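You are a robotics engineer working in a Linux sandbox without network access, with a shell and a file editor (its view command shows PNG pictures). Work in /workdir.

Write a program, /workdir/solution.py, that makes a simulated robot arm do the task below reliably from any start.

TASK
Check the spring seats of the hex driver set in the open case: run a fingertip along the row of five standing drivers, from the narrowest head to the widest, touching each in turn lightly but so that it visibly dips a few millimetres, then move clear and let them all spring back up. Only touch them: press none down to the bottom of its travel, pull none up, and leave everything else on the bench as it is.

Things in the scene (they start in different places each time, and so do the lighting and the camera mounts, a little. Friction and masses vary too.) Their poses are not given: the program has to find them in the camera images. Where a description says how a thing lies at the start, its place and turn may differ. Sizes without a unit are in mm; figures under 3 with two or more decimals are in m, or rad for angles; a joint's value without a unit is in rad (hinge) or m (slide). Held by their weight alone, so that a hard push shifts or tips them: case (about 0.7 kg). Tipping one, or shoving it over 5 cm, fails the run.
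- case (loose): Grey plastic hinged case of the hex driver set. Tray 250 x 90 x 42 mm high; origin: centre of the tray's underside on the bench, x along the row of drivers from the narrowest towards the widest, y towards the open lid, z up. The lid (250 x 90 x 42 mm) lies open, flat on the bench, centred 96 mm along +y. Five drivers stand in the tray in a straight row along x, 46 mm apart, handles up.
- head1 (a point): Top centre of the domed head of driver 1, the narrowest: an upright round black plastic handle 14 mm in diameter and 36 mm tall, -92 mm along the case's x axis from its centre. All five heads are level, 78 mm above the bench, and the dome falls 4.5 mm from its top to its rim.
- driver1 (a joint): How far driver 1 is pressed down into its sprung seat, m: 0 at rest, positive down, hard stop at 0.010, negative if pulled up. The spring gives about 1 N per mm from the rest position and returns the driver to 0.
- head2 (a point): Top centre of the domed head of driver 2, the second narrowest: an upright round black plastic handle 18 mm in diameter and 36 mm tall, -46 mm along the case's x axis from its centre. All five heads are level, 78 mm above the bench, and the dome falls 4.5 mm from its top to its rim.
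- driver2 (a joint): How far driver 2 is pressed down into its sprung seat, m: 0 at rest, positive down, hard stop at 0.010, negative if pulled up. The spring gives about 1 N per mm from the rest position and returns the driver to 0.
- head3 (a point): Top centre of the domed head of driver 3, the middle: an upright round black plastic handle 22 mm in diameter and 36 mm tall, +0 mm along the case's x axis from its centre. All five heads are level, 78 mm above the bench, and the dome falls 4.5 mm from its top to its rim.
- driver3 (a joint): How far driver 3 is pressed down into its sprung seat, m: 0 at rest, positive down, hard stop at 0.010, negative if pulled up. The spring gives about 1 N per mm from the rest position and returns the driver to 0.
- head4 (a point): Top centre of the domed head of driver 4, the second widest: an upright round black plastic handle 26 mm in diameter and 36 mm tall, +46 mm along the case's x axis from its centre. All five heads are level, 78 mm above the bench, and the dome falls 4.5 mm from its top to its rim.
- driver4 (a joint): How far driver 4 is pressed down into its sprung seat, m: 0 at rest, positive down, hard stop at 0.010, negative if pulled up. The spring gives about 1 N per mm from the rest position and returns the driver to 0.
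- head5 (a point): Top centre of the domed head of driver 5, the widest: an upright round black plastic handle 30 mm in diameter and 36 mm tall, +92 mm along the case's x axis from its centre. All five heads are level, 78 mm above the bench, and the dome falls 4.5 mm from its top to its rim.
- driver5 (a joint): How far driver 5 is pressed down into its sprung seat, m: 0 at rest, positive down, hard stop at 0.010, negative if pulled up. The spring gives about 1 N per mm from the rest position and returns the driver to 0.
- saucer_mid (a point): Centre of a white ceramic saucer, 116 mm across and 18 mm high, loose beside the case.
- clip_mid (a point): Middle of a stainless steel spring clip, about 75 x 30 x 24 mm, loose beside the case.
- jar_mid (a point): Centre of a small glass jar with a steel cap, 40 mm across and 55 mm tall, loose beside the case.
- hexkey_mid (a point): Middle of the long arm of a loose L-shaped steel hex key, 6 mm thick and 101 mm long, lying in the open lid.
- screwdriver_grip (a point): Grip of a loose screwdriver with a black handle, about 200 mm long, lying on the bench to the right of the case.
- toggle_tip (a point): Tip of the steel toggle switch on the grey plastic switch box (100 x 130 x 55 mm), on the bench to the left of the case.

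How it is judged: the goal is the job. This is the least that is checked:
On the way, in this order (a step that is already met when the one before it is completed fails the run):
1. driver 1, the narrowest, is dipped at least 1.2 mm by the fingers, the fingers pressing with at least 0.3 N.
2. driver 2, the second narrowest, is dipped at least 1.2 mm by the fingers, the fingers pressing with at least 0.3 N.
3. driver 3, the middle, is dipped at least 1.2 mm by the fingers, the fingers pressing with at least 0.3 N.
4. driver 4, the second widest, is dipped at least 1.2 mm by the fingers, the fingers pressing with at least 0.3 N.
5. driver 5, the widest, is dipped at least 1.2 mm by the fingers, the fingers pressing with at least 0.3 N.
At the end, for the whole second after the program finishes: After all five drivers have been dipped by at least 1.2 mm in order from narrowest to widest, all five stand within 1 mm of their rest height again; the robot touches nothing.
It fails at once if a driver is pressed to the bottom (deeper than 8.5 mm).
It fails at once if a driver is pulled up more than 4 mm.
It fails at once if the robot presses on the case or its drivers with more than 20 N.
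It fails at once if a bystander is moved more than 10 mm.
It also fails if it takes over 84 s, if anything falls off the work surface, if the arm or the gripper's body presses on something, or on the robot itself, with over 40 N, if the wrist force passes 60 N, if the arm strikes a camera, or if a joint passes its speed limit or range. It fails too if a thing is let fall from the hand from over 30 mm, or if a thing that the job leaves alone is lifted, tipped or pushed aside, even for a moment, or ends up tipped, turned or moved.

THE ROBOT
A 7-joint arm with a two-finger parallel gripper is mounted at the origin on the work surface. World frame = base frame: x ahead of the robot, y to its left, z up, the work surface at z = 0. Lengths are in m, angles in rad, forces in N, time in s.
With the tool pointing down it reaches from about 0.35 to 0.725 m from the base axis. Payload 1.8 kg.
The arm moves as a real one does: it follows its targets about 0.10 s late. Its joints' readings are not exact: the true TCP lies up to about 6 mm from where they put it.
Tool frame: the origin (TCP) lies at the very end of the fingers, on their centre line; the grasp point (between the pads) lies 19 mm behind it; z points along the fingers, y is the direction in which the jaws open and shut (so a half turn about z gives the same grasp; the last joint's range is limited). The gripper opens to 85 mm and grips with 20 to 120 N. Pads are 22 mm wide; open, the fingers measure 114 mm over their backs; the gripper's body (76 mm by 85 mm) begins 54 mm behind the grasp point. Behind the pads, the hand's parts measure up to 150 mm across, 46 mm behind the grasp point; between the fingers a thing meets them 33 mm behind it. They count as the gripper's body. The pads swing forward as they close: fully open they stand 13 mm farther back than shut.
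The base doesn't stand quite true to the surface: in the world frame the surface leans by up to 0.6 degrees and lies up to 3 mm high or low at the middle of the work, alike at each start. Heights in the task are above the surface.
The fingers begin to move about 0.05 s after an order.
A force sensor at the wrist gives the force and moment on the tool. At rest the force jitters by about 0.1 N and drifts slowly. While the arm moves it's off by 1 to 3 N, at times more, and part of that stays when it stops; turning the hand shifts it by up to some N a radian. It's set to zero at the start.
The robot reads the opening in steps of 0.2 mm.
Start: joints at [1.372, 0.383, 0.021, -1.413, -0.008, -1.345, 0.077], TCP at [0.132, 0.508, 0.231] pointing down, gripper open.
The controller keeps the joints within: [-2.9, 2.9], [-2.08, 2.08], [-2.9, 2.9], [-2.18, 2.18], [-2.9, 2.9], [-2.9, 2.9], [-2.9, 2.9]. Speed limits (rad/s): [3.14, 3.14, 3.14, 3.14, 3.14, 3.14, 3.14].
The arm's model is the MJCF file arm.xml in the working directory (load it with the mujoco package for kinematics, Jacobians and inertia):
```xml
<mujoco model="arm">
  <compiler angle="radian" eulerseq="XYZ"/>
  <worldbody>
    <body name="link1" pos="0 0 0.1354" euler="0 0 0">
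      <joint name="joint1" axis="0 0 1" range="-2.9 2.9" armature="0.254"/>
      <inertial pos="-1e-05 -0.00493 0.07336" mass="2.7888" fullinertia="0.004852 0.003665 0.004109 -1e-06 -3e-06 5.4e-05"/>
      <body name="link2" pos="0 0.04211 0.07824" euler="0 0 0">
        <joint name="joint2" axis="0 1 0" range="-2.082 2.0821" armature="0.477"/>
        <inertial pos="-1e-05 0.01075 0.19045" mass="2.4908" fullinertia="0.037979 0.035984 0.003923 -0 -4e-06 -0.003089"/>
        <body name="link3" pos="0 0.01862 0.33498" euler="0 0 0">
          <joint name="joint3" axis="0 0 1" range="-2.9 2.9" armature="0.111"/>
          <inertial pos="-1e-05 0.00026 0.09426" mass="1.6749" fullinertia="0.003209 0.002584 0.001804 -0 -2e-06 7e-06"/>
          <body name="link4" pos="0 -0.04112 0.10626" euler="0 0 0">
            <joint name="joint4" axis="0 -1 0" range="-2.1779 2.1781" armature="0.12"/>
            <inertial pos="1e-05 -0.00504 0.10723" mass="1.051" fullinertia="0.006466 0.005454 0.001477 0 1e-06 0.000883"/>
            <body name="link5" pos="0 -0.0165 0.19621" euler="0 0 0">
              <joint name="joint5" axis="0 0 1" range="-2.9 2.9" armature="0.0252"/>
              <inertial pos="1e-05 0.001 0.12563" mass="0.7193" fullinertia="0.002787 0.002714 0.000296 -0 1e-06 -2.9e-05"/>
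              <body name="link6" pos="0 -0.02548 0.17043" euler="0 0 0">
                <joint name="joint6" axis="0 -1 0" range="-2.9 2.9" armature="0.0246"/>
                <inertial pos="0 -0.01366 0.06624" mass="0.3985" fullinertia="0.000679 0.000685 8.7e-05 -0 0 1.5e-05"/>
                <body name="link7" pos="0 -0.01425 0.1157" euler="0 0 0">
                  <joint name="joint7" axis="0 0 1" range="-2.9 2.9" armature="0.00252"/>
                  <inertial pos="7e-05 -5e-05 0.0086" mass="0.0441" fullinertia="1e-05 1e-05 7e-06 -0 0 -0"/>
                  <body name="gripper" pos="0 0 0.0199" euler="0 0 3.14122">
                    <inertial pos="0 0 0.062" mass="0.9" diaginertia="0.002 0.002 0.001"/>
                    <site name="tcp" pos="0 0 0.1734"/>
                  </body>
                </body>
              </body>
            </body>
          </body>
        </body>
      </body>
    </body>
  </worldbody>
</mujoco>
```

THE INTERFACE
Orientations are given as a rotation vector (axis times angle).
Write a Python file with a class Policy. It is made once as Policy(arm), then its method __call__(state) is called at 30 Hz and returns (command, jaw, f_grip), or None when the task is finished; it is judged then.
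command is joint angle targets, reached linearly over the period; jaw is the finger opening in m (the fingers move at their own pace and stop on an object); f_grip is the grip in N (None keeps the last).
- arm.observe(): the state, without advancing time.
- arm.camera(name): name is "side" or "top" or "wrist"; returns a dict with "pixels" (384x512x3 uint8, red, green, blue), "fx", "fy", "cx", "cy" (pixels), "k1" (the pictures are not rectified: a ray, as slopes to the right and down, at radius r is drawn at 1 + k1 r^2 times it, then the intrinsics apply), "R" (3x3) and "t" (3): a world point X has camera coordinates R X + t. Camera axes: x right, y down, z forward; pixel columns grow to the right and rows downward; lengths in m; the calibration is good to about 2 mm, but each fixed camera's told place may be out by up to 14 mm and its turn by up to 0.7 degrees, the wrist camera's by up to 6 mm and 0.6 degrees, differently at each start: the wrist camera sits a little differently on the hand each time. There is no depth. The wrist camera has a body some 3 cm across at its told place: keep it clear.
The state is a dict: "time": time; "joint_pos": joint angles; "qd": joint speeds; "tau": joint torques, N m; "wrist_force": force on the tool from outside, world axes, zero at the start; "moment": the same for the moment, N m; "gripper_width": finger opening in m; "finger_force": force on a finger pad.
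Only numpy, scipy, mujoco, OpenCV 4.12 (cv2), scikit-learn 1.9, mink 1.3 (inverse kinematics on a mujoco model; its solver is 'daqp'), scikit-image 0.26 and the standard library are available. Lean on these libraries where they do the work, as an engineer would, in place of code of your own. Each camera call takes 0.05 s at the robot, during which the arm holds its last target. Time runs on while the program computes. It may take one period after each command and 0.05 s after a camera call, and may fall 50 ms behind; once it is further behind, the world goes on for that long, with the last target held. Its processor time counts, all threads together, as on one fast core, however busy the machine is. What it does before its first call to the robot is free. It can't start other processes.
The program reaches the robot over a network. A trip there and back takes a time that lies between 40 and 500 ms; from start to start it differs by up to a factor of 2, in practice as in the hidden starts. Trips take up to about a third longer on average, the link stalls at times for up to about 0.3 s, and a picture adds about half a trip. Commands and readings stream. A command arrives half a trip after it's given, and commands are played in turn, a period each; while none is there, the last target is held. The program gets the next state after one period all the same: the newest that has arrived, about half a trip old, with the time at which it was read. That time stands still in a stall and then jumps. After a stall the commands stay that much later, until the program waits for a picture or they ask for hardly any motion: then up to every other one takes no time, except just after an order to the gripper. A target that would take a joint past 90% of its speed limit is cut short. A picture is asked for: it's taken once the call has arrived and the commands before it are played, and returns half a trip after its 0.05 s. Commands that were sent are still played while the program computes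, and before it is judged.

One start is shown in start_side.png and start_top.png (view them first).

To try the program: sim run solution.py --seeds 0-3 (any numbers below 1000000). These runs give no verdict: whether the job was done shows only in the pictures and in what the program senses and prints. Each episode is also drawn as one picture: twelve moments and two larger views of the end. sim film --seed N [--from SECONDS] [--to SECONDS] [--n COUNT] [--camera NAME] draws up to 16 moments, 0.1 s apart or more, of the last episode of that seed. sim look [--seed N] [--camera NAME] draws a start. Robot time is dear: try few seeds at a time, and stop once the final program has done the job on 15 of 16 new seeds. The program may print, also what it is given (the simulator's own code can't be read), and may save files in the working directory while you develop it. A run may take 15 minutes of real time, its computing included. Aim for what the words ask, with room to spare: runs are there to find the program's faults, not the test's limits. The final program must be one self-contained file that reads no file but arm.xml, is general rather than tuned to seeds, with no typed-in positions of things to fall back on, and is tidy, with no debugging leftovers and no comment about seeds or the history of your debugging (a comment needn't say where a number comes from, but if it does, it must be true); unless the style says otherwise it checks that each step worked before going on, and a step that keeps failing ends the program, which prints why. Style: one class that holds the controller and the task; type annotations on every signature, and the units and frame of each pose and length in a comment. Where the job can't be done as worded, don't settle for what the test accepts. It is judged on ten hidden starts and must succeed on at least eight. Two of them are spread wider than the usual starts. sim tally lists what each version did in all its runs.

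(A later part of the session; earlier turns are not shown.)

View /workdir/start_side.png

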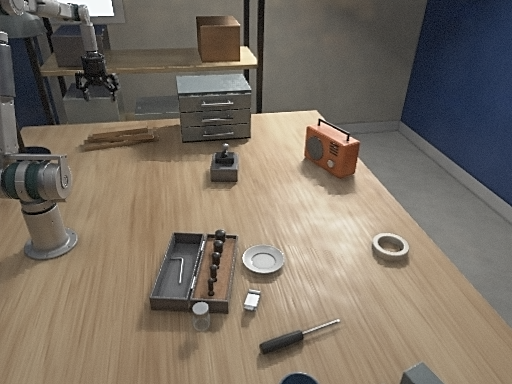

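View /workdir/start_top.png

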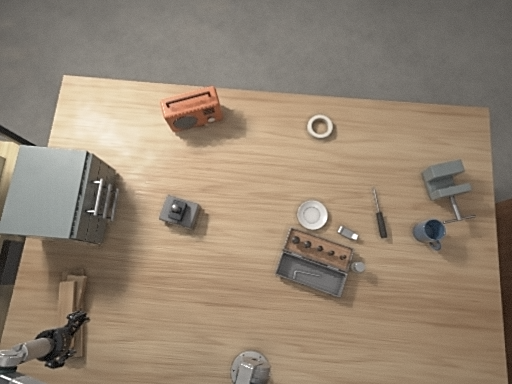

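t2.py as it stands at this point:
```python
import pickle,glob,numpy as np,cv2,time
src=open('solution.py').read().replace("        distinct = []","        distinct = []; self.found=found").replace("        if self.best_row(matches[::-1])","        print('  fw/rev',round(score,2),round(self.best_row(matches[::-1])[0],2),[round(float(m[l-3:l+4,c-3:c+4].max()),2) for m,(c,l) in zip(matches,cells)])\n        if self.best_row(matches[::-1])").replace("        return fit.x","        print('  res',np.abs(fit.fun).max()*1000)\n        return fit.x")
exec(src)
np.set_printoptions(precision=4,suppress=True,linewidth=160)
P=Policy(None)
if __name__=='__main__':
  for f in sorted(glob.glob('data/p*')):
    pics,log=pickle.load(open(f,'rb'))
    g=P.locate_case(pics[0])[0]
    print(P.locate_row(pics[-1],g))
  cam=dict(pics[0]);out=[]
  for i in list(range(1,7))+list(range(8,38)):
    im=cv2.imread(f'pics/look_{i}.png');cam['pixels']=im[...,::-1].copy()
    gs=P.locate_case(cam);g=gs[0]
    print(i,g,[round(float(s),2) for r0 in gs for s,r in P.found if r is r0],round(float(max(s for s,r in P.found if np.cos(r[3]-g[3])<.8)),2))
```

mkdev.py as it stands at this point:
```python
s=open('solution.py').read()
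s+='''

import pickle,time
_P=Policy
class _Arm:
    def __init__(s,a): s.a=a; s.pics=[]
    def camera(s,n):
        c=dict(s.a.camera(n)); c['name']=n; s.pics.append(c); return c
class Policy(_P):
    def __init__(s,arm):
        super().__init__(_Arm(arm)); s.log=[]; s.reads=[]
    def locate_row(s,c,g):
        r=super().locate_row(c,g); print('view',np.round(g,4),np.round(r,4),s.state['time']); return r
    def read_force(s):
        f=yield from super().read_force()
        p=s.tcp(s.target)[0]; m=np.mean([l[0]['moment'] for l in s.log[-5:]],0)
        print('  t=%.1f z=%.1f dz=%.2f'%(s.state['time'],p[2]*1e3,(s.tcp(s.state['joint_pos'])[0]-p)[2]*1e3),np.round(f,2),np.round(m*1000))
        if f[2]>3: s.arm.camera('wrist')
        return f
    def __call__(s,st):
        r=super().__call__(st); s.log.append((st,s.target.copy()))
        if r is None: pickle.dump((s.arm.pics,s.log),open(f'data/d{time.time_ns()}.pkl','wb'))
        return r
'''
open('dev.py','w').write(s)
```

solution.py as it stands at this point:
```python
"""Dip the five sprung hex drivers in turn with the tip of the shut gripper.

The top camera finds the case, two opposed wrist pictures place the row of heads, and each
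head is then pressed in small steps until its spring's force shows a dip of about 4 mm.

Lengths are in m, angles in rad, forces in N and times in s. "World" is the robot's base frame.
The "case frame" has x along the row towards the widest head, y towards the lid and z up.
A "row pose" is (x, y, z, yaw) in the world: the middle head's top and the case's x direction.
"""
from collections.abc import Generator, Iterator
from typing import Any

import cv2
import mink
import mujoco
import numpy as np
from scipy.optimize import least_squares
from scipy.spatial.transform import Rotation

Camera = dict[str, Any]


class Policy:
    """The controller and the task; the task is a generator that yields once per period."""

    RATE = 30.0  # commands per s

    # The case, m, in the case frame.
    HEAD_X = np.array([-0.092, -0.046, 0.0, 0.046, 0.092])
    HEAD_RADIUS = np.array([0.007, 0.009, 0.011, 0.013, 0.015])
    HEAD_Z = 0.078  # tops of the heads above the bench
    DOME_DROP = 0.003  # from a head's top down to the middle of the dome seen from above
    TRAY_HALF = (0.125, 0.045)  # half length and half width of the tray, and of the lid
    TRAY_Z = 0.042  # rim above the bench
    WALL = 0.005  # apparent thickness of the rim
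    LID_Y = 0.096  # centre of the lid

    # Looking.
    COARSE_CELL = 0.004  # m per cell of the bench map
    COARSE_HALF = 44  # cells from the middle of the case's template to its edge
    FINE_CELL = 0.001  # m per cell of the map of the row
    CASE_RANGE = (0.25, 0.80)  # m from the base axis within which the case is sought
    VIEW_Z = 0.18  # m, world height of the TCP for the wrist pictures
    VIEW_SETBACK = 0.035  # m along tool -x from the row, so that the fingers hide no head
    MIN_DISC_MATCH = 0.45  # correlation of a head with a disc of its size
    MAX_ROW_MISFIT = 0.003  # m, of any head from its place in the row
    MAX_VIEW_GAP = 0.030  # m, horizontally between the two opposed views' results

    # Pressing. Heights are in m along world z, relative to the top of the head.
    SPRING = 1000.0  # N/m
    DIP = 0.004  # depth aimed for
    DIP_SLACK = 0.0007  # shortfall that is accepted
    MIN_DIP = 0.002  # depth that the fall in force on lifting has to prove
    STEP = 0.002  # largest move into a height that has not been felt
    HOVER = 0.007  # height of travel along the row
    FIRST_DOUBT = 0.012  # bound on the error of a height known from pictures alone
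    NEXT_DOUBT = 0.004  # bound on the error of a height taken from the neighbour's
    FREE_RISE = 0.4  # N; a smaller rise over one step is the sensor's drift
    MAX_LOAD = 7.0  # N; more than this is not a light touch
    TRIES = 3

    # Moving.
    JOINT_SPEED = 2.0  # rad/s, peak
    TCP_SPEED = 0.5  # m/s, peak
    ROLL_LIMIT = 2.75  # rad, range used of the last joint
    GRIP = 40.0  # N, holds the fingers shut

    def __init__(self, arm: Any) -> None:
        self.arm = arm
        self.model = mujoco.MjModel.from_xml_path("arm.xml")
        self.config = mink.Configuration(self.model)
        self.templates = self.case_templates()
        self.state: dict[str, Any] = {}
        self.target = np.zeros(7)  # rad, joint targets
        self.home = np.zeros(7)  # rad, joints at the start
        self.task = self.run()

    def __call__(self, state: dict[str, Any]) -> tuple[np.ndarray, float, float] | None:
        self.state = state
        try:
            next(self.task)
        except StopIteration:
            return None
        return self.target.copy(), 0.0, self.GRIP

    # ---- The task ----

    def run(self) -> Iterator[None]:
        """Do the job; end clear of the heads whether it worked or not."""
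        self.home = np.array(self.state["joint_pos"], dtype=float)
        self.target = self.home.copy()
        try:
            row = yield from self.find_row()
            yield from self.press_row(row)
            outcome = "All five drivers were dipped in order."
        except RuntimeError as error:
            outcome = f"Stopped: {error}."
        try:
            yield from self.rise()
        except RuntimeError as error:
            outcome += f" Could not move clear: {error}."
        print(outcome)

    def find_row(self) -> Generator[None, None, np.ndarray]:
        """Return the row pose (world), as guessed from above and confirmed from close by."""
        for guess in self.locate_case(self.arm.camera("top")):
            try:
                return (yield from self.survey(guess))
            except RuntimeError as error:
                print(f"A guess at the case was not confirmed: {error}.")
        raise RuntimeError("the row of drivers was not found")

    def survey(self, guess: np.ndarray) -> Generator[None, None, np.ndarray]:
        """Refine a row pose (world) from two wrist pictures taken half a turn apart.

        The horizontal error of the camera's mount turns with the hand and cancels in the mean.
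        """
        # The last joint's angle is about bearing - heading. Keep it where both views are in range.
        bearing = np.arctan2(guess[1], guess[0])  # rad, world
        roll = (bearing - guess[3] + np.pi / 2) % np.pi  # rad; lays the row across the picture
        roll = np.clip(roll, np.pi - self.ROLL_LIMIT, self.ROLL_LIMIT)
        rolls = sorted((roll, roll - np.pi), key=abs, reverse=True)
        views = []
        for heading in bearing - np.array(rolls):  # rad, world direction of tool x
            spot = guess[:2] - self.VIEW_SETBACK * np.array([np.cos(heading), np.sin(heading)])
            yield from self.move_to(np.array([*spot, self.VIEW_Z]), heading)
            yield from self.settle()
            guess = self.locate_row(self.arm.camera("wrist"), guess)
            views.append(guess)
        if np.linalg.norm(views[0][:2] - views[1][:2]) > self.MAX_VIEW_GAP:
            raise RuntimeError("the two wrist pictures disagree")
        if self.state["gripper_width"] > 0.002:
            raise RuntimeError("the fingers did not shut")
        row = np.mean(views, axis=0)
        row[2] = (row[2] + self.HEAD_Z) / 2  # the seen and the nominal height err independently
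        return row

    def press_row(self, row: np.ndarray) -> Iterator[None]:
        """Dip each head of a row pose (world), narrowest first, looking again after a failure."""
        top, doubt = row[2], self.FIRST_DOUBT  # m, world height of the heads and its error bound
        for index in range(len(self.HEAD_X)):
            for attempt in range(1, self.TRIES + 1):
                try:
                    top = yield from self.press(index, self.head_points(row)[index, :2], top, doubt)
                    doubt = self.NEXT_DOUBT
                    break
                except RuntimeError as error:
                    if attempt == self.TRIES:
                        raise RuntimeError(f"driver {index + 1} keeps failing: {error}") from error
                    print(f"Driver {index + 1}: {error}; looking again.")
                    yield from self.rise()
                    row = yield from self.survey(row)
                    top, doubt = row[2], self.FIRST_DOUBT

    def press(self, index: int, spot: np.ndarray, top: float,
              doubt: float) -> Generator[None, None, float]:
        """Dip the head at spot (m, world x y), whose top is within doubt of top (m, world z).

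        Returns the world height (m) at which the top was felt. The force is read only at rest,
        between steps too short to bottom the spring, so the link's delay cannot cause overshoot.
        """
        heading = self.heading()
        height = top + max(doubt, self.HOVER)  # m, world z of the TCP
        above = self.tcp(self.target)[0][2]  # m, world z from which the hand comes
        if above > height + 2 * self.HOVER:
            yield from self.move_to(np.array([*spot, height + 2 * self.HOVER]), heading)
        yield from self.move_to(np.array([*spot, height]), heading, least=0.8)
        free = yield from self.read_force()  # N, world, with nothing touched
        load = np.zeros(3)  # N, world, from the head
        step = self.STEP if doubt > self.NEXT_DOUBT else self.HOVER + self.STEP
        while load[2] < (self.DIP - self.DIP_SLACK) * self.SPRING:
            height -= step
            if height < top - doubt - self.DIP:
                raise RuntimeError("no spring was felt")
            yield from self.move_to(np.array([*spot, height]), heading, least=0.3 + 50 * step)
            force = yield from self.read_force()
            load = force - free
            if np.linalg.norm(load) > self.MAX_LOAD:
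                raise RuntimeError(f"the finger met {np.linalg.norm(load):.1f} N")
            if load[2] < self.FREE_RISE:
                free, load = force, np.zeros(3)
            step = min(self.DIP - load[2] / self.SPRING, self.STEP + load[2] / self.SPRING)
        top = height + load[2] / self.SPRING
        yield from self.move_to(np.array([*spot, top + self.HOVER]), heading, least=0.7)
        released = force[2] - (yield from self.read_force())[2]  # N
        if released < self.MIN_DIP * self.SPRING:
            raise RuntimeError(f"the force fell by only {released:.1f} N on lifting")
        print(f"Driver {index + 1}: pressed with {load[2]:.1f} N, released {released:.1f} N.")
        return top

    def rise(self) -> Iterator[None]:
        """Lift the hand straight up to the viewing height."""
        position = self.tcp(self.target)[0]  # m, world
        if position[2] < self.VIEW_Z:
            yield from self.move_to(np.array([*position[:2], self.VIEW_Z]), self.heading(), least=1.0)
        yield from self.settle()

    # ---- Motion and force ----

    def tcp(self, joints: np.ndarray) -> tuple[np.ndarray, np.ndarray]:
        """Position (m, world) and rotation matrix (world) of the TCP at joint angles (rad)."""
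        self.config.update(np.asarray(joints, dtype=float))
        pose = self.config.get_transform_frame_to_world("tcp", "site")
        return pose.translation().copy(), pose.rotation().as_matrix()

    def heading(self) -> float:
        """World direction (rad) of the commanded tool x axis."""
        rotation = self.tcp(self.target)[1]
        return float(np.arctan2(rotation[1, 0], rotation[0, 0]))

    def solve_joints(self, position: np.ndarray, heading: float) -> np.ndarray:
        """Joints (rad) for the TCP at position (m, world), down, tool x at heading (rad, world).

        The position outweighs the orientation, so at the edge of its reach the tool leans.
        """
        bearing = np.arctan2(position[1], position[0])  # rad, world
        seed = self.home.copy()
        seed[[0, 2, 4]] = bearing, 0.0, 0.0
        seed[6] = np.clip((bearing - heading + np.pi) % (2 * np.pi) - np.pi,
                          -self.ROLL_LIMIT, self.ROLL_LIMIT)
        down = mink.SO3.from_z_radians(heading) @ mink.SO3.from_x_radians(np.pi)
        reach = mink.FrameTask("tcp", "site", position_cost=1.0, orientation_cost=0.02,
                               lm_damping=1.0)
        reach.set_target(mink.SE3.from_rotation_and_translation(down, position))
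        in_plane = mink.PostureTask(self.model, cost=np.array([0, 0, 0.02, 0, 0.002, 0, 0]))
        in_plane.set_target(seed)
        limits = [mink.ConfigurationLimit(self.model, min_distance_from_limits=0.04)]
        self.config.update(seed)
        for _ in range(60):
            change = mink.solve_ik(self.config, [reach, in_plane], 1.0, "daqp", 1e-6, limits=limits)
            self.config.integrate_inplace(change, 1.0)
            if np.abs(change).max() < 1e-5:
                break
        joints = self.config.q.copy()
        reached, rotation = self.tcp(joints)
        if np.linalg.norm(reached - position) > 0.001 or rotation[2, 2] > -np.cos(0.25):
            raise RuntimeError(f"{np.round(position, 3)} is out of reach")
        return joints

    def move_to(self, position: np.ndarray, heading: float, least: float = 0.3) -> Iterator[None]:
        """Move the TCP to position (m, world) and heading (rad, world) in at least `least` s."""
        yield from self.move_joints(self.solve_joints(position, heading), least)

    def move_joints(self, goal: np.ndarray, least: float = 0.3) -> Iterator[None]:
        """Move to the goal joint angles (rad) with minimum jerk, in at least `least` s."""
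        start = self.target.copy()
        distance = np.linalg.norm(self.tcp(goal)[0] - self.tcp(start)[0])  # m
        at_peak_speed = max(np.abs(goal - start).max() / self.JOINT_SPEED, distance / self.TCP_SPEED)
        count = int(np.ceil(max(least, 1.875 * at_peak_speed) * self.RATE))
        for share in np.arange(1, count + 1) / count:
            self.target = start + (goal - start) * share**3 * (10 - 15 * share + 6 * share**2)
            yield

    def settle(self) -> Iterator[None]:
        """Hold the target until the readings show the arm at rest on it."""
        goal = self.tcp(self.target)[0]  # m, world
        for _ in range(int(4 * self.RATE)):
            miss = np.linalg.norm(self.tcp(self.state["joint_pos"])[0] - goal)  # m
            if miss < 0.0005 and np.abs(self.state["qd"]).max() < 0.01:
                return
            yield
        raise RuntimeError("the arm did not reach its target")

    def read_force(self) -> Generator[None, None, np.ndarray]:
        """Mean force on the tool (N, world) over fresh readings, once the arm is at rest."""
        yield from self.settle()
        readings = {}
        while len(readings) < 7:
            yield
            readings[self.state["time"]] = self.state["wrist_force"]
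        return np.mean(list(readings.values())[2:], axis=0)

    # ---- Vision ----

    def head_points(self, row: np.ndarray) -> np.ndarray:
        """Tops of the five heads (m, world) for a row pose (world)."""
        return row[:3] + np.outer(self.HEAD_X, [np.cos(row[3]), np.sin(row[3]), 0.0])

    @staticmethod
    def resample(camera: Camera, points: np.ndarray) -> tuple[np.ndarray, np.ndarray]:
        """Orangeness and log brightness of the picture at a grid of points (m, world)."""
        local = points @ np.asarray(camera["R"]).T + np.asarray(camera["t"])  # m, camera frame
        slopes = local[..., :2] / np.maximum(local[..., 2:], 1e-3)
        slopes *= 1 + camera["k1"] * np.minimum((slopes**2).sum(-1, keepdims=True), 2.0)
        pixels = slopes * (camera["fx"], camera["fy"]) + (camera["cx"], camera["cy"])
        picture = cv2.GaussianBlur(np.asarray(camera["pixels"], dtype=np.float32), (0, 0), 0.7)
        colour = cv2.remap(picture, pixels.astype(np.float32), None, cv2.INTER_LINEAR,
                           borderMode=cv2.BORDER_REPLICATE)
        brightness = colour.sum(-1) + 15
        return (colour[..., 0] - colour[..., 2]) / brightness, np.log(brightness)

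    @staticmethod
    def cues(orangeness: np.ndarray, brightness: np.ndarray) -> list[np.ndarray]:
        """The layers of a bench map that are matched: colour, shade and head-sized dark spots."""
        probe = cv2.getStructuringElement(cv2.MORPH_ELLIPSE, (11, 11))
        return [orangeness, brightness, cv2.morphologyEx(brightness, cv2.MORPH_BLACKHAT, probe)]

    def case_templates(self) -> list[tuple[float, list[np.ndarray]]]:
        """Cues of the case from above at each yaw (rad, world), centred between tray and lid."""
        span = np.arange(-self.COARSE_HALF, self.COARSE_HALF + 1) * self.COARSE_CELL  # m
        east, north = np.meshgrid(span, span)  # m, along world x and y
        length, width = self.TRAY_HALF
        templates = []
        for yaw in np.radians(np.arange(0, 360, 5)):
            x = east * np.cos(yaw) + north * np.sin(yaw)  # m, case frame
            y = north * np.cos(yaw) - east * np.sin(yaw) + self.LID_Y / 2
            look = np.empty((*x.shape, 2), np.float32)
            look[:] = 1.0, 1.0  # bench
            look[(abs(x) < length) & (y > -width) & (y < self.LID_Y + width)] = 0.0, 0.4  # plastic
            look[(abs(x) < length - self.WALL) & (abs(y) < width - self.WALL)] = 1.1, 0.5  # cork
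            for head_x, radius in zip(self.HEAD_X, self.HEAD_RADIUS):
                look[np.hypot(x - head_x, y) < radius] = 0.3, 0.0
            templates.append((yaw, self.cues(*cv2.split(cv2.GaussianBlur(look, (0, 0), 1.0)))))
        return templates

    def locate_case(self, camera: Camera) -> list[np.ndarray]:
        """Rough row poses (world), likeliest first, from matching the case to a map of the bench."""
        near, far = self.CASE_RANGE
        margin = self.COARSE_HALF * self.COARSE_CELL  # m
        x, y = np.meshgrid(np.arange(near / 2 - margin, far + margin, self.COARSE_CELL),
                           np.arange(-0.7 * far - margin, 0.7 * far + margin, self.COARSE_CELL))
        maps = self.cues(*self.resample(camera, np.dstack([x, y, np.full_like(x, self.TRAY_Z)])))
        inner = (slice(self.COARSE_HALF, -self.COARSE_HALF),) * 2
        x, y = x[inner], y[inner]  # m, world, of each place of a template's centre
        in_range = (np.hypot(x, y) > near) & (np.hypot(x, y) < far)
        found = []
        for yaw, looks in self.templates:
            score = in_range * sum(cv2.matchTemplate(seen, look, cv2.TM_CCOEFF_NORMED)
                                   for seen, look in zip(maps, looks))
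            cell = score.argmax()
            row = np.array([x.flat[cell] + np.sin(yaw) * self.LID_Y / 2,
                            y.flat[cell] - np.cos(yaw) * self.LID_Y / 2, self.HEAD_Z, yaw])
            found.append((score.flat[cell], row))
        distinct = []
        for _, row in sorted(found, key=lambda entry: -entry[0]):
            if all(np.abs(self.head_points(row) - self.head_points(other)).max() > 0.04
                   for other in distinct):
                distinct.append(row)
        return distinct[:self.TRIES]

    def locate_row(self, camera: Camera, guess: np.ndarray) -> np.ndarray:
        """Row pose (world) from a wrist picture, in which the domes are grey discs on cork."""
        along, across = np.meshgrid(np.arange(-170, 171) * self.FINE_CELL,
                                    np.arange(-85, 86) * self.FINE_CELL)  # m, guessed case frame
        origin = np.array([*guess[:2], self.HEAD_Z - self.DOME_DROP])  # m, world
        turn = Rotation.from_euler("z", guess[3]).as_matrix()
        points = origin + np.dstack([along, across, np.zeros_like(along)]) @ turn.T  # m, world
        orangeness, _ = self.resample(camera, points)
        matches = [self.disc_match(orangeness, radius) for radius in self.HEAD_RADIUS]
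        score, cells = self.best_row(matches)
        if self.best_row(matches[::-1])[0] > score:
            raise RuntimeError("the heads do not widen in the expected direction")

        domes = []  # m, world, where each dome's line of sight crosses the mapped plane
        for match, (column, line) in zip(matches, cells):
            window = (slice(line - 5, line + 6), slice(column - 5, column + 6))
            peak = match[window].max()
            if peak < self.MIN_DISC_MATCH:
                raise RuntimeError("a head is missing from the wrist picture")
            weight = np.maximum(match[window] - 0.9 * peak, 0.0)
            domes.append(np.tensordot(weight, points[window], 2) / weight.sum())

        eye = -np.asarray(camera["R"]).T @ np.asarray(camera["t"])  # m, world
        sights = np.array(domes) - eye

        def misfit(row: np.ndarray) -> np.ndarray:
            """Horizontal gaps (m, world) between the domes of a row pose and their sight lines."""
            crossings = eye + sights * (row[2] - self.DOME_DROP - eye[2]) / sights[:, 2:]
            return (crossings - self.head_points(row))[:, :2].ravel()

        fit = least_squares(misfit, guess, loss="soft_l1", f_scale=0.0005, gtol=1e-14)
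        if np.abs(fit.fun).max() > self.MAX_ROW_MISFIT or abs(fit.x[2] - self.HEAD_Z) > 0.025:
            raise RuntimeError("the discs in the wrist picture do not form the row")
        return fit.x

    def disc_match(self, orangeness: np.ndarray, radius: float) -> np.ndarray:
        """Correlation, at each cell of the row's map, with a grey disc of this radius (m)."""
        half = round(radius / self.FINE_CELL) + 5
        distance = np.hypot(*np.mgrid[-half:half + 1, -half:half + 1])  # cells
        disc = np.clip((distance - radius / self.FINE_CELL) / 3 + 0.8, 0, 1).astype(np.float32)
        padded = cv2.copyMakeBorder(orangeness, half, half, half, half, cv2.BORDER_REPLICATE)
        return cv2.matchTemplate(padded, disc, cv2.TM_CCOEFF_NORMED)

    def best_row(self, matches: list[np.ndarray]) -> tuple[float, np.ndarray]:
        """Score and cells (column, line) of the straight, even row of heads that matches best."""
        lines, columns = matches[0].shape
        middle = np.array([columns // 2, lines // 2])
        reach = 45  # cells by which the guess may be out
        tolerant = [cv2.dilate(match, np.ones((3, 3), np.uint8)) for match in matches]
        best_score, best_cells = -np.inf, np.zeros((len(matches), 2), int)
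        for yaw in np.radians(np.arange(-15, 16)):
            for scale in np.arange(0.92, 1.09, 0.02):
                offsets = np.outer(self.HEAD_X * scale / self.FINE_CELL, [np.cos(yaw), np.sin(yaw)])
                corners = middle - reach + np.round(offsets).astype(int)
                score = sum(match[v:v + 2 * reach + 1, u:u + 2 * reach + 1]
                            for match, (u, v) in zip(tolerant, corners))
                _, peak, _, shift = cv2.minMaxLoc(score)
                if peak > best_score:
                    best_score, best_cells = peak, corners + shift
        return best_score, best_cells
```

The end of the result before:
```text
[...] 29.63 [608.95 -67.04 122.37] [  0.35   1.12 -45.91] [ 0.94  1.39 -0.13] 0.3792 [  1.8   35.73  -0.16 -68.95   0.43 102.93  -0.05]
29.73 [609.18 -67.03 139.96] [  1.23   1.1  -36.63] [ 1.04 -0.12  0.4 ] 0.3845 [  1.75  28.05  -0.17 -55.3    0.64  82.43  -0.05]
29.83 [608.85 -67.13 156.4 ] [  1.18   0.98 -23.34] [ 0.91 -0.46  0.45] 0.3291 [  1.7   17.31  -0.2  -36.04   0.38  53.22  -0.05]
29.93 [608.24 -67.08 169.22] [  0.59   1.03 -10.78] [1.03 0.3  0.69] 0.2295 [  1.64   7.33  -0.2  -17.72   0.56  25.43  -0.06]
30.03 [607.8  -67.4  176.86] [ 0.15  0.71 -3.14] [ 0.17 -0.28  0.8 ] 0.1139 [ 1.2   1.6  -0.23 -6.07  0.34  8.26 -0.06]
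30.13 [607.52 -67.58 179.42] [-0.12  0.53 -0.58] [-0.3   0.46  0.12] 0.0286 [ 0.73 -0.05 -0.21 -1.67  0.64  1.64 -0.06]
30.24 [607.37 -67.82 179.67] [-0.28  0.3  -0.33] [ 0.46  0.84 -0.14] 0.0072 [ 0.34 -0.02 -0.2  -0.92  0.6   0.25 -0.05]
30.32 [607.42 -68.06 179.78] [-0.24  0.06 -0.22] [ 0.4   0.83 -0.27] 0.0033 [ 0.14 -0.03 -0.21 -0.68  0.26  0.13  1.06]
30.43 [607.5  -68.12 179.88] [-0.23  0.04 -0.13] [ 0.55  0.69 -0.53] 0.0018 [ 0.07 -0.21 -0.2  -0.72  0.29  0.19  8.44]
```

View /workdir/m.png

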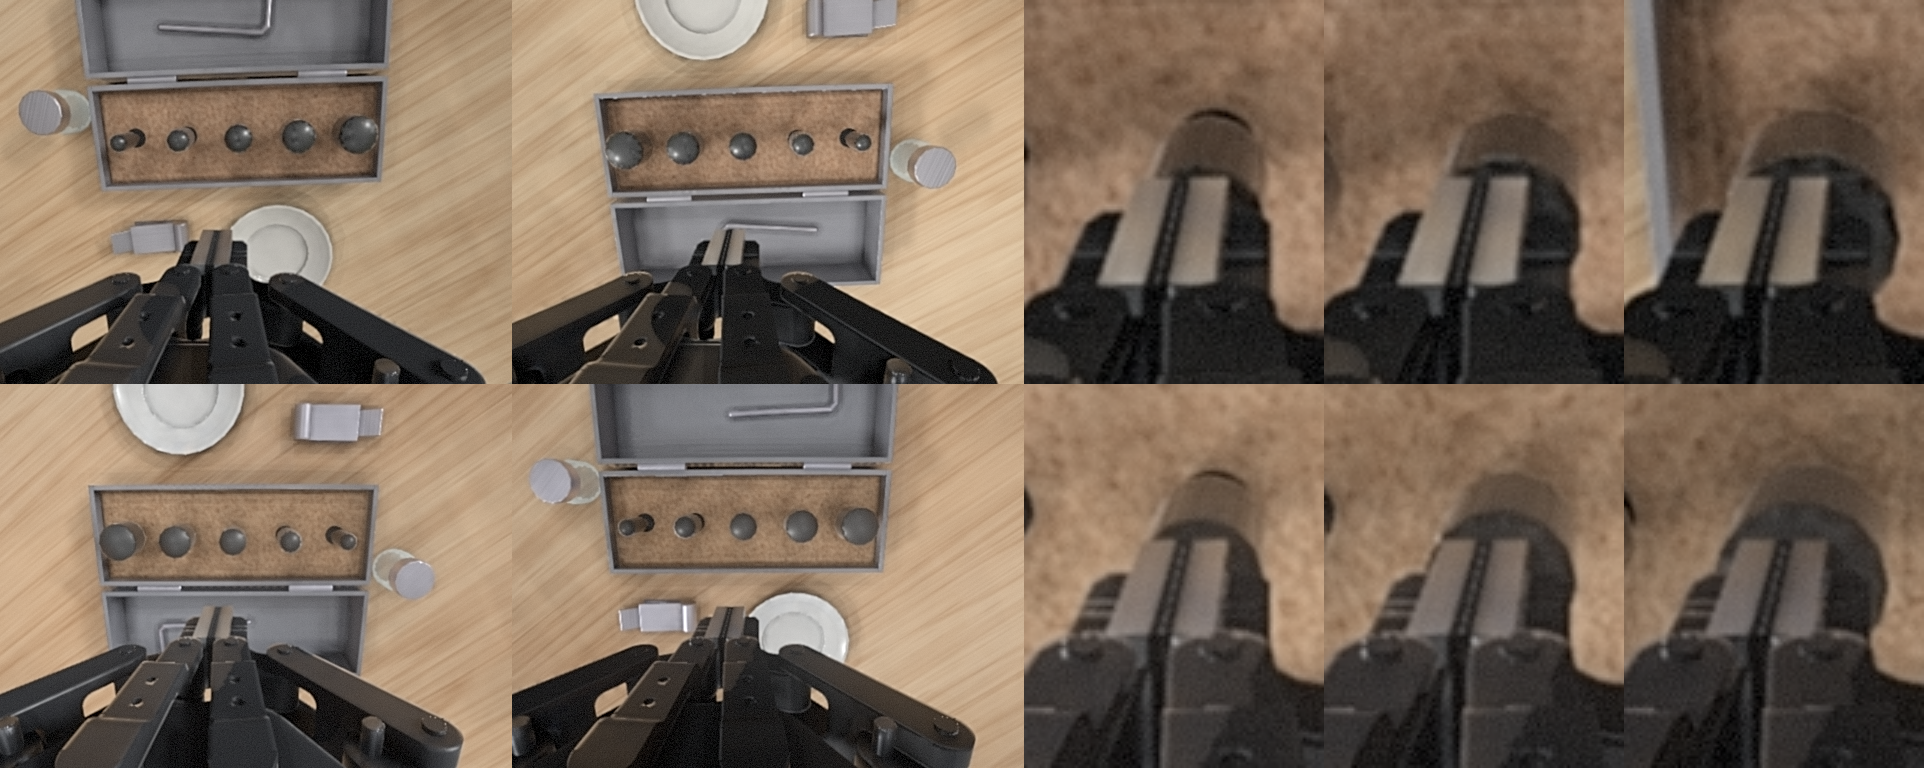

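```bash
cd /workdir; python - <<'E'
s=open('solution.py').read()
def rep(a,b):
    global s
    assert s.count(a)==1,a
    s=s.replace(a,b)
a=s.index("        heading = self.heading()\n        height = top"); b=s.index("    def rise")
s=s[:a]+'''        heading = self.heading()
        yield from self.move_to(np.array([*spot, top + doubt + self.HOVER]), heading, least=0.9)
        yield from self.move_to(np.array([*spot, top + doubt]), heading, least=0.7)
        free, height = yield from self.feel()  # N, world, with nothing touched; m, world z
        load = np.zeros(3)  # N, world, from the head
        for _ in range(int((2 * doubt + self.DIP) / self.STEP) + 2):
            step = min(self.STEP, self.DIP - load[2] / self.SPRING)  # m
            yield from self.move_to(np.array([*spot, height - step]), heading, least=0.5)
            force, height = yield from self.feel()
            load = force - free
            if np.linalg.norm(load) > self.MAX_LOAD:
                raise RuntimeError(f"the finger met {np.linalg.norm(load):.1f} N")
            if load[2] > (self.DIP - self.DIP_SLACK) * self.SPRING:
                break
            if load[2] < self.FREE_RISE:
                free, load = force, np.zeros(3)
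        else:
            raise RuntimeError("no spring was felt")
        clear = height + load[2] / self.SPRING + self.HOVER  # m, world z
        yield from self.move_to(np.array([*spot, clear]), heading, least=1.1)
        lifted, _ = yield from self.feel()
        released = force[2] - lifted[2]  # N
        if released < self.MIN_DIP * self.SPRING:
            raise RuntimeError(f"the force fell by only {released:.1f} N on lifting")
        print(f"Driver {index + 1}: pressed with {load[2]:.1f} N, released {released:.1f} N.")
        return height + released / self.SPRING

'''+s[b:]
a=s.index("    def settle"); b=s.index("    # ---- Vision")
s=s[:a]+'''    def settle(self) -> Iterator[None]:
        """Hold the target until the readings show the arm at rest on it.

        Joint friction can hold the tool a little off, so the bound on height eases with time.
        """
        goal = self.tcp(self.target)[0]  # m, world
        for waited in np.arange(0.0, 4.0, 1 / self.RATE):  # s
            miss = self.tcp(self.state["joint_pos"])[0] - goal  # m, world
            if (abs(miss[2]) < (0.0006 if waited < 1.5 else 0.002) and np.hypot(*miss[:2]) < 0.004
                    and np.abs(self.state["qd"]).max() < 0.015):
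                return
            yield
        raise RuntimeError("the arm did not reach its target")

    def feel(self) -> Generator[None, None, tuple[np.ndarray, float]]:
        """Mean force on the tool (N, world) and the TCP's height (m, world), once at rest."""
        yield from self.settle()
        readings = {}
        while len(readings) < 7:
            yield
            readings[self.state["time"]] = self.state["wrist_force"]
        force = np.mean(list(readings.values())[2:], axis=0)
        return force, float(self.tcp(self.state["joint_pos"])[0][2])

'''+s[b:]
rep("STEP = 0.002  # largest move into a height that has not been felt","STEP = 0.003  # largest move down between two readings of the force")
rep("HOVER = 0.007  # height of travel along the row","HOVER = 0.006  # clearance for travel along the row")
rep("NEXT_DOUBT = 0.004","NEXT_DOUBT = 0.0015")
rep("DIP_SLACK = 0.0007","DIP_SLACK = 0.0008")
open('solution.py','w').write(s)
d=open('mkdev.py').read()
d=d.replace("def read_force","def feel").replace("f=yield from super().read_force()","f,h=yield from super().feel()").replace("return f\n","return f,h\n")
open('mkdev.py','w').write(d)
E
python mkdev.py; sim run dev.py --seeds 3; sim run dev.py --seeds 22-23 | grep -v '^      t='
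cat > an4.py <<'E'
import sys
from t2 import *
rows=[]
for f in sorted(glob.glob('data/d*'))[-int(sys.argv[1]):]:
    pics,log=pickle.load(open(f,'rb'));g=P.locate_case(pics[0])[0];print(f)
    for c in pics[1:3]: g=P.locate_row(c,g)
    w=[c['pixels'][...,::-1] for c in pics[1:]]
    rows.append(np.hstack([i[60:260,80:400] for i in w[:2]]+[cv2.resize(i[185:285,165:265],(200,200)) for i in w[-5:]]))
cv2.imwrite('m.png',np.vstack(rows))
E
python an4.py 4
```

View /workdir/m.png

```text
seed 3: ran (40.0 s, 0.33 s of it while the program computed)
  peaks (forces smoothed over 0.04 s; joint_speed as a share of its limit): {'wrist_N': 3.74, 'joint_speed': 0.63}
  printed:
    view [ 0.6466 -0.096   0.078   1.0472] [ 0.6457 -0.087   0.0748  1.0636] 3.775
    view [ 0.6457 -0.087   0.0748  1.0636] [ 0.645  -0.0867  0.0795  1.0624] 7.2
      t=9.4 z=89.6 dz=0.03 [-0.28 -0.3  -0.13] [-2. 14. -3.]
      t=10.2 z=86.6 dz=-0.03 [-0.14 -0.11 -0.17] [-1. 12. -3.]
      t=10.9 z=83.6 dz=-0.03 [-0.09 -0.28 -0.21] [-1.  9. -3.]
      t=11.8 z=80.6 dz=-0.04 [-0.26 -0.26 -0.34] [-2. 10. -4.]
      t=12.6 z=77.5 dz=0.17 [-0.22 -0.16  0.52] [17. 19. -4.]
      t=13.5 z=74.7 dz=0.30 [-0.2  -0.33  2.9 ] [-7. 29. -1.]
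      t=15.3 z=84.2 dz=-0.08 [-0.32 -0.34 -0.37] [-1. 15. -8.]
    Driver 1: pressed with 3.2 N, released 3.3 N.
      t=17.3 z=79.8 dz=0.11 [ 0.23 -0.18 -0.23] [ 3.  8. -2.]
      t=18.1 z=76.9 dz=0.27 [-0.07 -0.19  1.17] [14. 19. -2.]
      t=19.0 z=74.5 dz=0.29 [-0.51  0.    3.25] [ 19. 119.  -4.]
      t=20.8 z=84.3 dz=-0.13 [-0.13 -0.28 -0.55] [-1. 13. -2.]
    Driver 2: pressed with 3.5 N, released 3.8 N.
      t=22.8 z=80.1 dz=0.18 [ 0.01 -0.37 -0.01] [-3. 14.  1.]
      t=23.6 z=77.3 dz=0.22 [ 0.15 -0.23  0.56] [ 6. 18. -0.]
      t=24.5 z=74.5 dz=0.28 [-0.42 -0.08  3.24] [-11.  55.  -0.]
      t=26.2 z=84.0 dz=-0.16 [-0.02  0.06 -0.51] [-1. 11. -1.]
    Driver 3: pressed with 3.2 N, released 3.7 N.
      t=28.2 z=80.0 dz=0.15 [ 0.03 -0.46 -0.46] [-5. 14. -3.]
      t=29.1 z=77.2 dz=0.23 [ 0.  -0.2  0.7] [ 3. 21. -2.]
      t=30.0 z=74.6 dz=0.29 [ 0.14 -0.33  3.57] [-36.  23.  -2.]
      t=31.8 z=84.9 dz=-0.17 [-0.09 -0.32 -0.31] [-0.  7. -3.]
    Driver 4: pressed with 4.0 N, released 3.9 N.
      t=33.8 z=80.3 dz=0.12 [ 0.08 -0.   -0.38] [ 4. 11. -2.]
      t=34.6 z=77.4 dz=0.22 [-0.03  0.06  0.65] [14. 21. -1.]
      t=35.5 z=74.6 dz=0.31 [-0.15  0.12  3.29] [65. 22.  2.]
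      t=37.4 z=84.6 dz=-0.13 [ 0.17 -0.06 -0.12] [-1. 11. -3.]
    Driver 5: pressed with 3.7 N, released 3.4 N.
    All five drivers were dipped in order.
seed 3 drawn, picture: /workdir/pics/film_5_3.png
1 run
seed 22: ran (40.53 s, 0.3 s of it while the program computed)
  peaks (forces smoothed over 0.04 s; joint_speed as a share of its limit): {'wrist_N': 4.65, 'joint_speed': 0.63}
  printed:
    view [ 0.4434 -0.1604  0.078   1.309 ] [ 0.4469 -0.1533  0.0749  1.2954] 3.5833
    view [ 0.4469 -0.1533  0.0749  1.2954] [ 0.4434 -0.1563  0.0745  1.2949] 7.2083
    Driver 1: pressed with 3.8 N, released 4.1 N.
    Driver 2: pressed with 3.3 N, released 3.4 N.
    Driver 3: pressed with 3.8 N, released 3.8 N.
    Driver 4: pressed with 4.0 N, released 4.3 N.
    Driver 5: pressed with 3.5 N, released 3.4 N.
    All five drivers were dipped in order.
seed 23: ran (43.26 s, 0.31 s of it while the program computed)
  peaks (forces smoothed over 0.04 s; joint_speed as a share of its limit): {'wrist_N': 4.2, 'joint_speed': 0.63}
  printed:
    view [ 0.6657 -0.0677  0.078   4.5379] [ 0.6673 -0.0517  0.081   4.4752] 3.7917
    view [ 0.6673 -0.0517  0.081   4.4752] [ 0.6614 -0.0521  0.0775  4.4775] 7.325
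    Driver 1: pressed with 3.7 N, released 3.9 N.
    Driver 2: pressed with 3.9 N, released 4.0 N.
    Driver 3: pressed with 3.4 N, released 3.8 N.
    Driver 4: pressed with 3.4 N, released 3.7 N.
    Driver 5: pressed with 3.7 N, released 3.8 N.
    All five drivers were dipped in order.
seed 22 drawn, picture: /workdir/pics/film_7_22.png
seed 23 drawn, picture: /workdir/pics/film_7_23.png
2 run
data/d1799214078956175718.pkl
  fw/rev 4.5 3.51 [0.93, 0.93, 0.96, 0.96, 0.71]
  res 0.8336067128981994
  fw/rev 4.56 3.32 [0.89, 0.94, 0.96, 0.97, 0.8]
  res 1.241955914747822
data/d1799214195147551002.pkl
  fw/rev 4.51 3.37 [0.86, 0.92, 0.96, 0.98, 0.79]
  res 0.5862110398813791
  fw/rev 4.56 3.39 [0.88, 0.94, 0.96, 0.97, 0.81]
  res 0.6458299995797112
data/d1799214244104969484.pkl
  fw/rev 4.46 3.39 [0.86, 0.92, 0.95, 0.97, 0.77]
  res 0.7132325083008262
  fw/rev 4.47 3.32 [0.88, 0.92, 0.94, 0.97, 0.76]
  res 0.6159095129648212
data/d1799214246135708513.pkl
  fw/rev 4.51 3.4 [0.93, 0.92, 0.95, 0.95, 0.75]
  res 0.8481488617043259
  fw/rev 4.44 3.17 [0.79, 0.91, 0.93, 0.96, 0.84]
  res 0.8149449962194522
```

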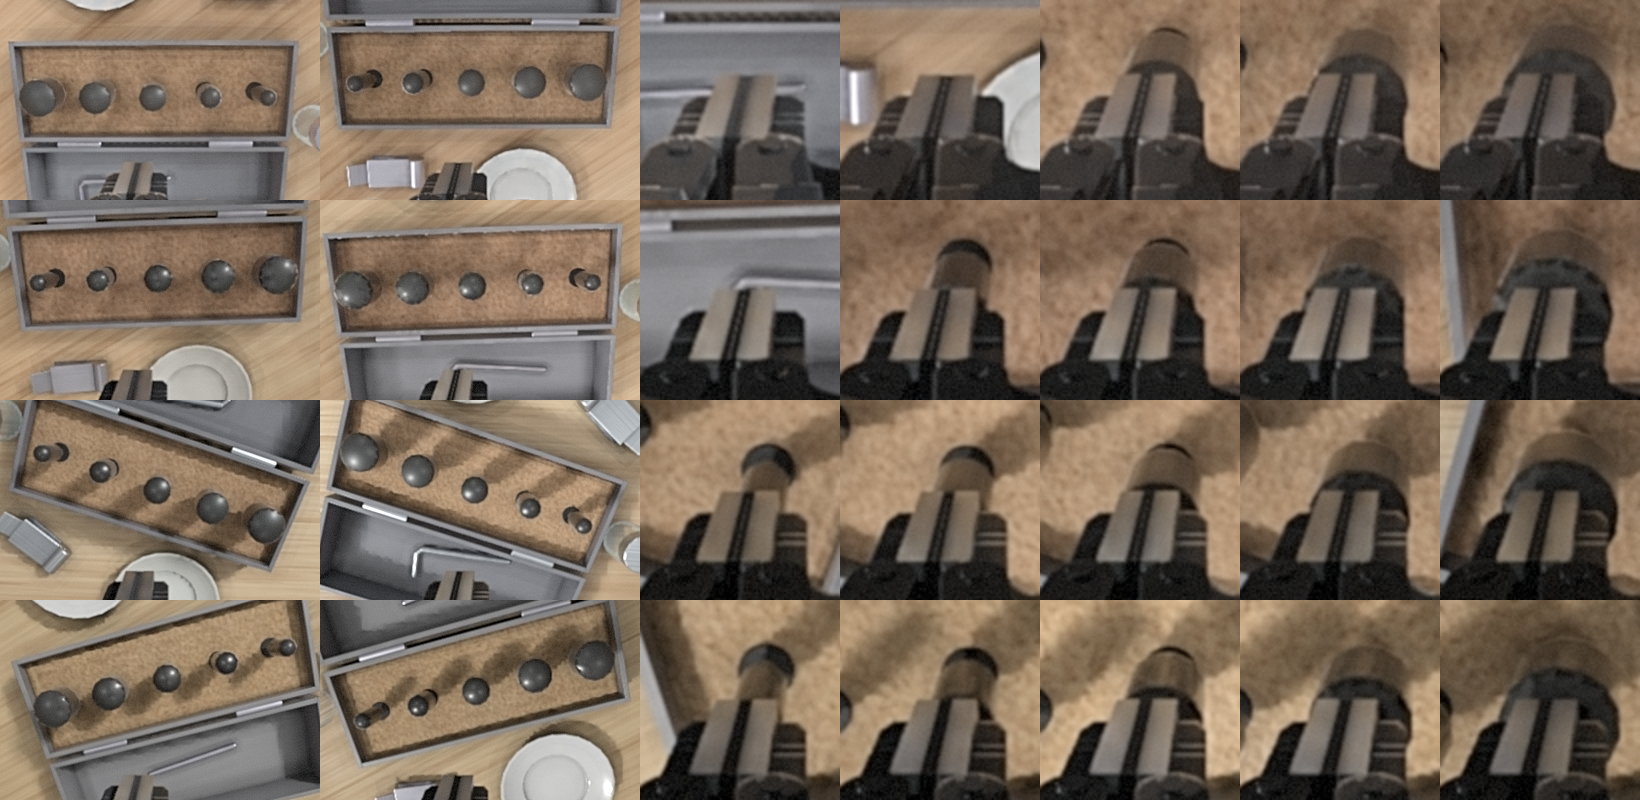

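```bash
cd /workdir; python - <<'E'
s=open('solution.py').read()
def rep(a,b):
    global s
    assert s.count(a)==1,a
    s=s.replace(a,b)
rep('''        for guess in self.locate_case(self.arm.camera("top")):
''','''        guesses = self.locate_case(self.arm.camera("top"))
        facing = self.home.copy()  # swing round before reaching out, past the tall things
        facing[0] = np.arctan2(guesses[0][1], guesses[0][0])
        yield from self.move_joints(facing)
        for guess in guesses:
''')
rep('''            spot = guess[:2] - self.VIEW_SETBACK * np.array([np.cos(heading), np.sin(heading)])
''','''            ahead = np.array([np.cos(heading), np.sin(heading)])
            spot = guess[:2] - self.VIEW_SETBACK * ahead  # m, world
''')
rep('''        in_range = (''','''        in_range = (''')
rep('''        x, y = np.meshgrid(np.arange(near / 2''','''        # The map's cells, m, world: the bench ahead of the robot.
        x, y = np.meshgrid(np.arange(near / 2''')
rep('''        distinct = []
''','''        distinct = []  # row poses of which some head lies over 0.04 m from a likelier one's
''')
rep('''        sights = np.array(domes) - eye
''','''        sights = np.array(domes) - eye  # m, world
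''')
rep('''        half = round(radius / self.FINE_CELL) + 5
''','''        half = round(radius / self.FINE_CELL) + 5  # cells, with a ring of cork
''')
rep('''        if self.state["gripper_width"] > 0.002:''','''        if self.state["gripper_width"] > 0.002:  # m''')
rep('''    MAX_VIEW_GAP =''','''    MAX_HEIGHT_GAP = 0.025  # m, between the seen and the nominal height of the heads
    MAX_VIEW_GAP =''')
rep('''        if np.abs(fit.fun).max() > self.MAX_ROW_MISFIT or abs(fit.x[2] - self.HEAD_Z) > 0.025:''','''        if (np.abs(fit.fun).max() > self.MAX_ROW_MISFIT
                or abs(fit.x[2] - self.HEAD_Z) > self.MAX_HEIGHT_GAP):''')
rep('''            if (abs(miss[2]) < (0.0006 if waited < 1.5 else 0.002) and np.hypot(*miss[:2]) < 0.004
                    and np.abs(self.state["qd"]).max() < 0.015):
''','''            vertical, horizontal = (0.0006 if waited < 1.5 else 0.002), 0.004  # m, bounds on miss
            still = np.abs(self.state["qd"]).max() < 0.015  # rad/s
            if still and abs(miss[2]) < vertical and np.hypot(*miss[:2]) < horizontal:
''')
rep("# Pressing. Heights are in m along world z, relative to the top of the head.","# Pressing. Depths and heights are in m along world z.")
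rep("MIN_DISC_MATCH = 0.45","MIN_DISC_MATCH = 0.4")
open('solution.py','w').write(s)
E
cat > t3.py <<'E'
from solution import *
P=Policy(None);P.home=np.array([1.372, 0.383, 0.021, -1.413, -0.008, -1.345, 0.077])
rng=np.random.default_rng(0);bad=0;worst=0;jump=0
for i in range(1500):
    r=rng.uniform(.36,.71);b=rng.uniform(-.6,.6);row=np.array([r*np.cos(b),r*np.sin(b),.078,rng.uniform(0,6.28)])
    roll=np.clip((b-row[3]+np.pi/2)%np.pi,np.pi-2.75,2.75)
    try:
        for h in b-np.array(sorted((roll,roll-np.pi),key=abs,reverse=True)):
            q=P.solve_joints(np.array([*(row[:2]-.035*np.array([np.cos(h),np.sin(h)])),.18]),h)
        for p in P.head_points(row):
            P.target=q;h=P.heading()
            q1=P.solve_joints(p+[0,0,.008],h);q2=P.solve_joints(p,h);q=P.solve_joints(p-[0,0,.004],h)
            worst=max(worst,np.arccos(-P.tcp(q)[1][2,2].clip(-1,1)));jump=max(jump,np.abs(q1-q).max())
    except RuntimeError as e: bad+=1;print(round(r,3),e,round(np.hypot(*P.head_points(row)[:,:2].T).min(),3),round(np.hypot(*P.head_points(row)[:,:2].T).max(),3)) if bad<12 else 0
print(bad,worst,jump)
E
python t3.py; awk 'length>101' solution.py
```

```text
0.37 [0.266 0.087 0.074] is out of reach 0.28 0.461
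0.362 [ 0.275 -0.002  0.078] is out of reach 0.275 0.45
0.709 [ 0.788 -0.125  0.086] is out of reach 0.621 0.798
0.366 [0.238 0.136 0.078] is out of reach 0.274 0.457
0.363 [ 0.271 -0.024  0.086] is out of reach 0.272 0.455
0.37 [ 0.266 -0.08   0.074] is out of reach 0.278 0.462
0.36 [ 0.246 -0.117  0.086] is out of reach 0.272 0.45
7 0.24974986087371462 0.1419235488278837
            yield from self.move_to(np.array([*position[:2], self.VIEW_Z]), self.heading(), least=1.0)
```

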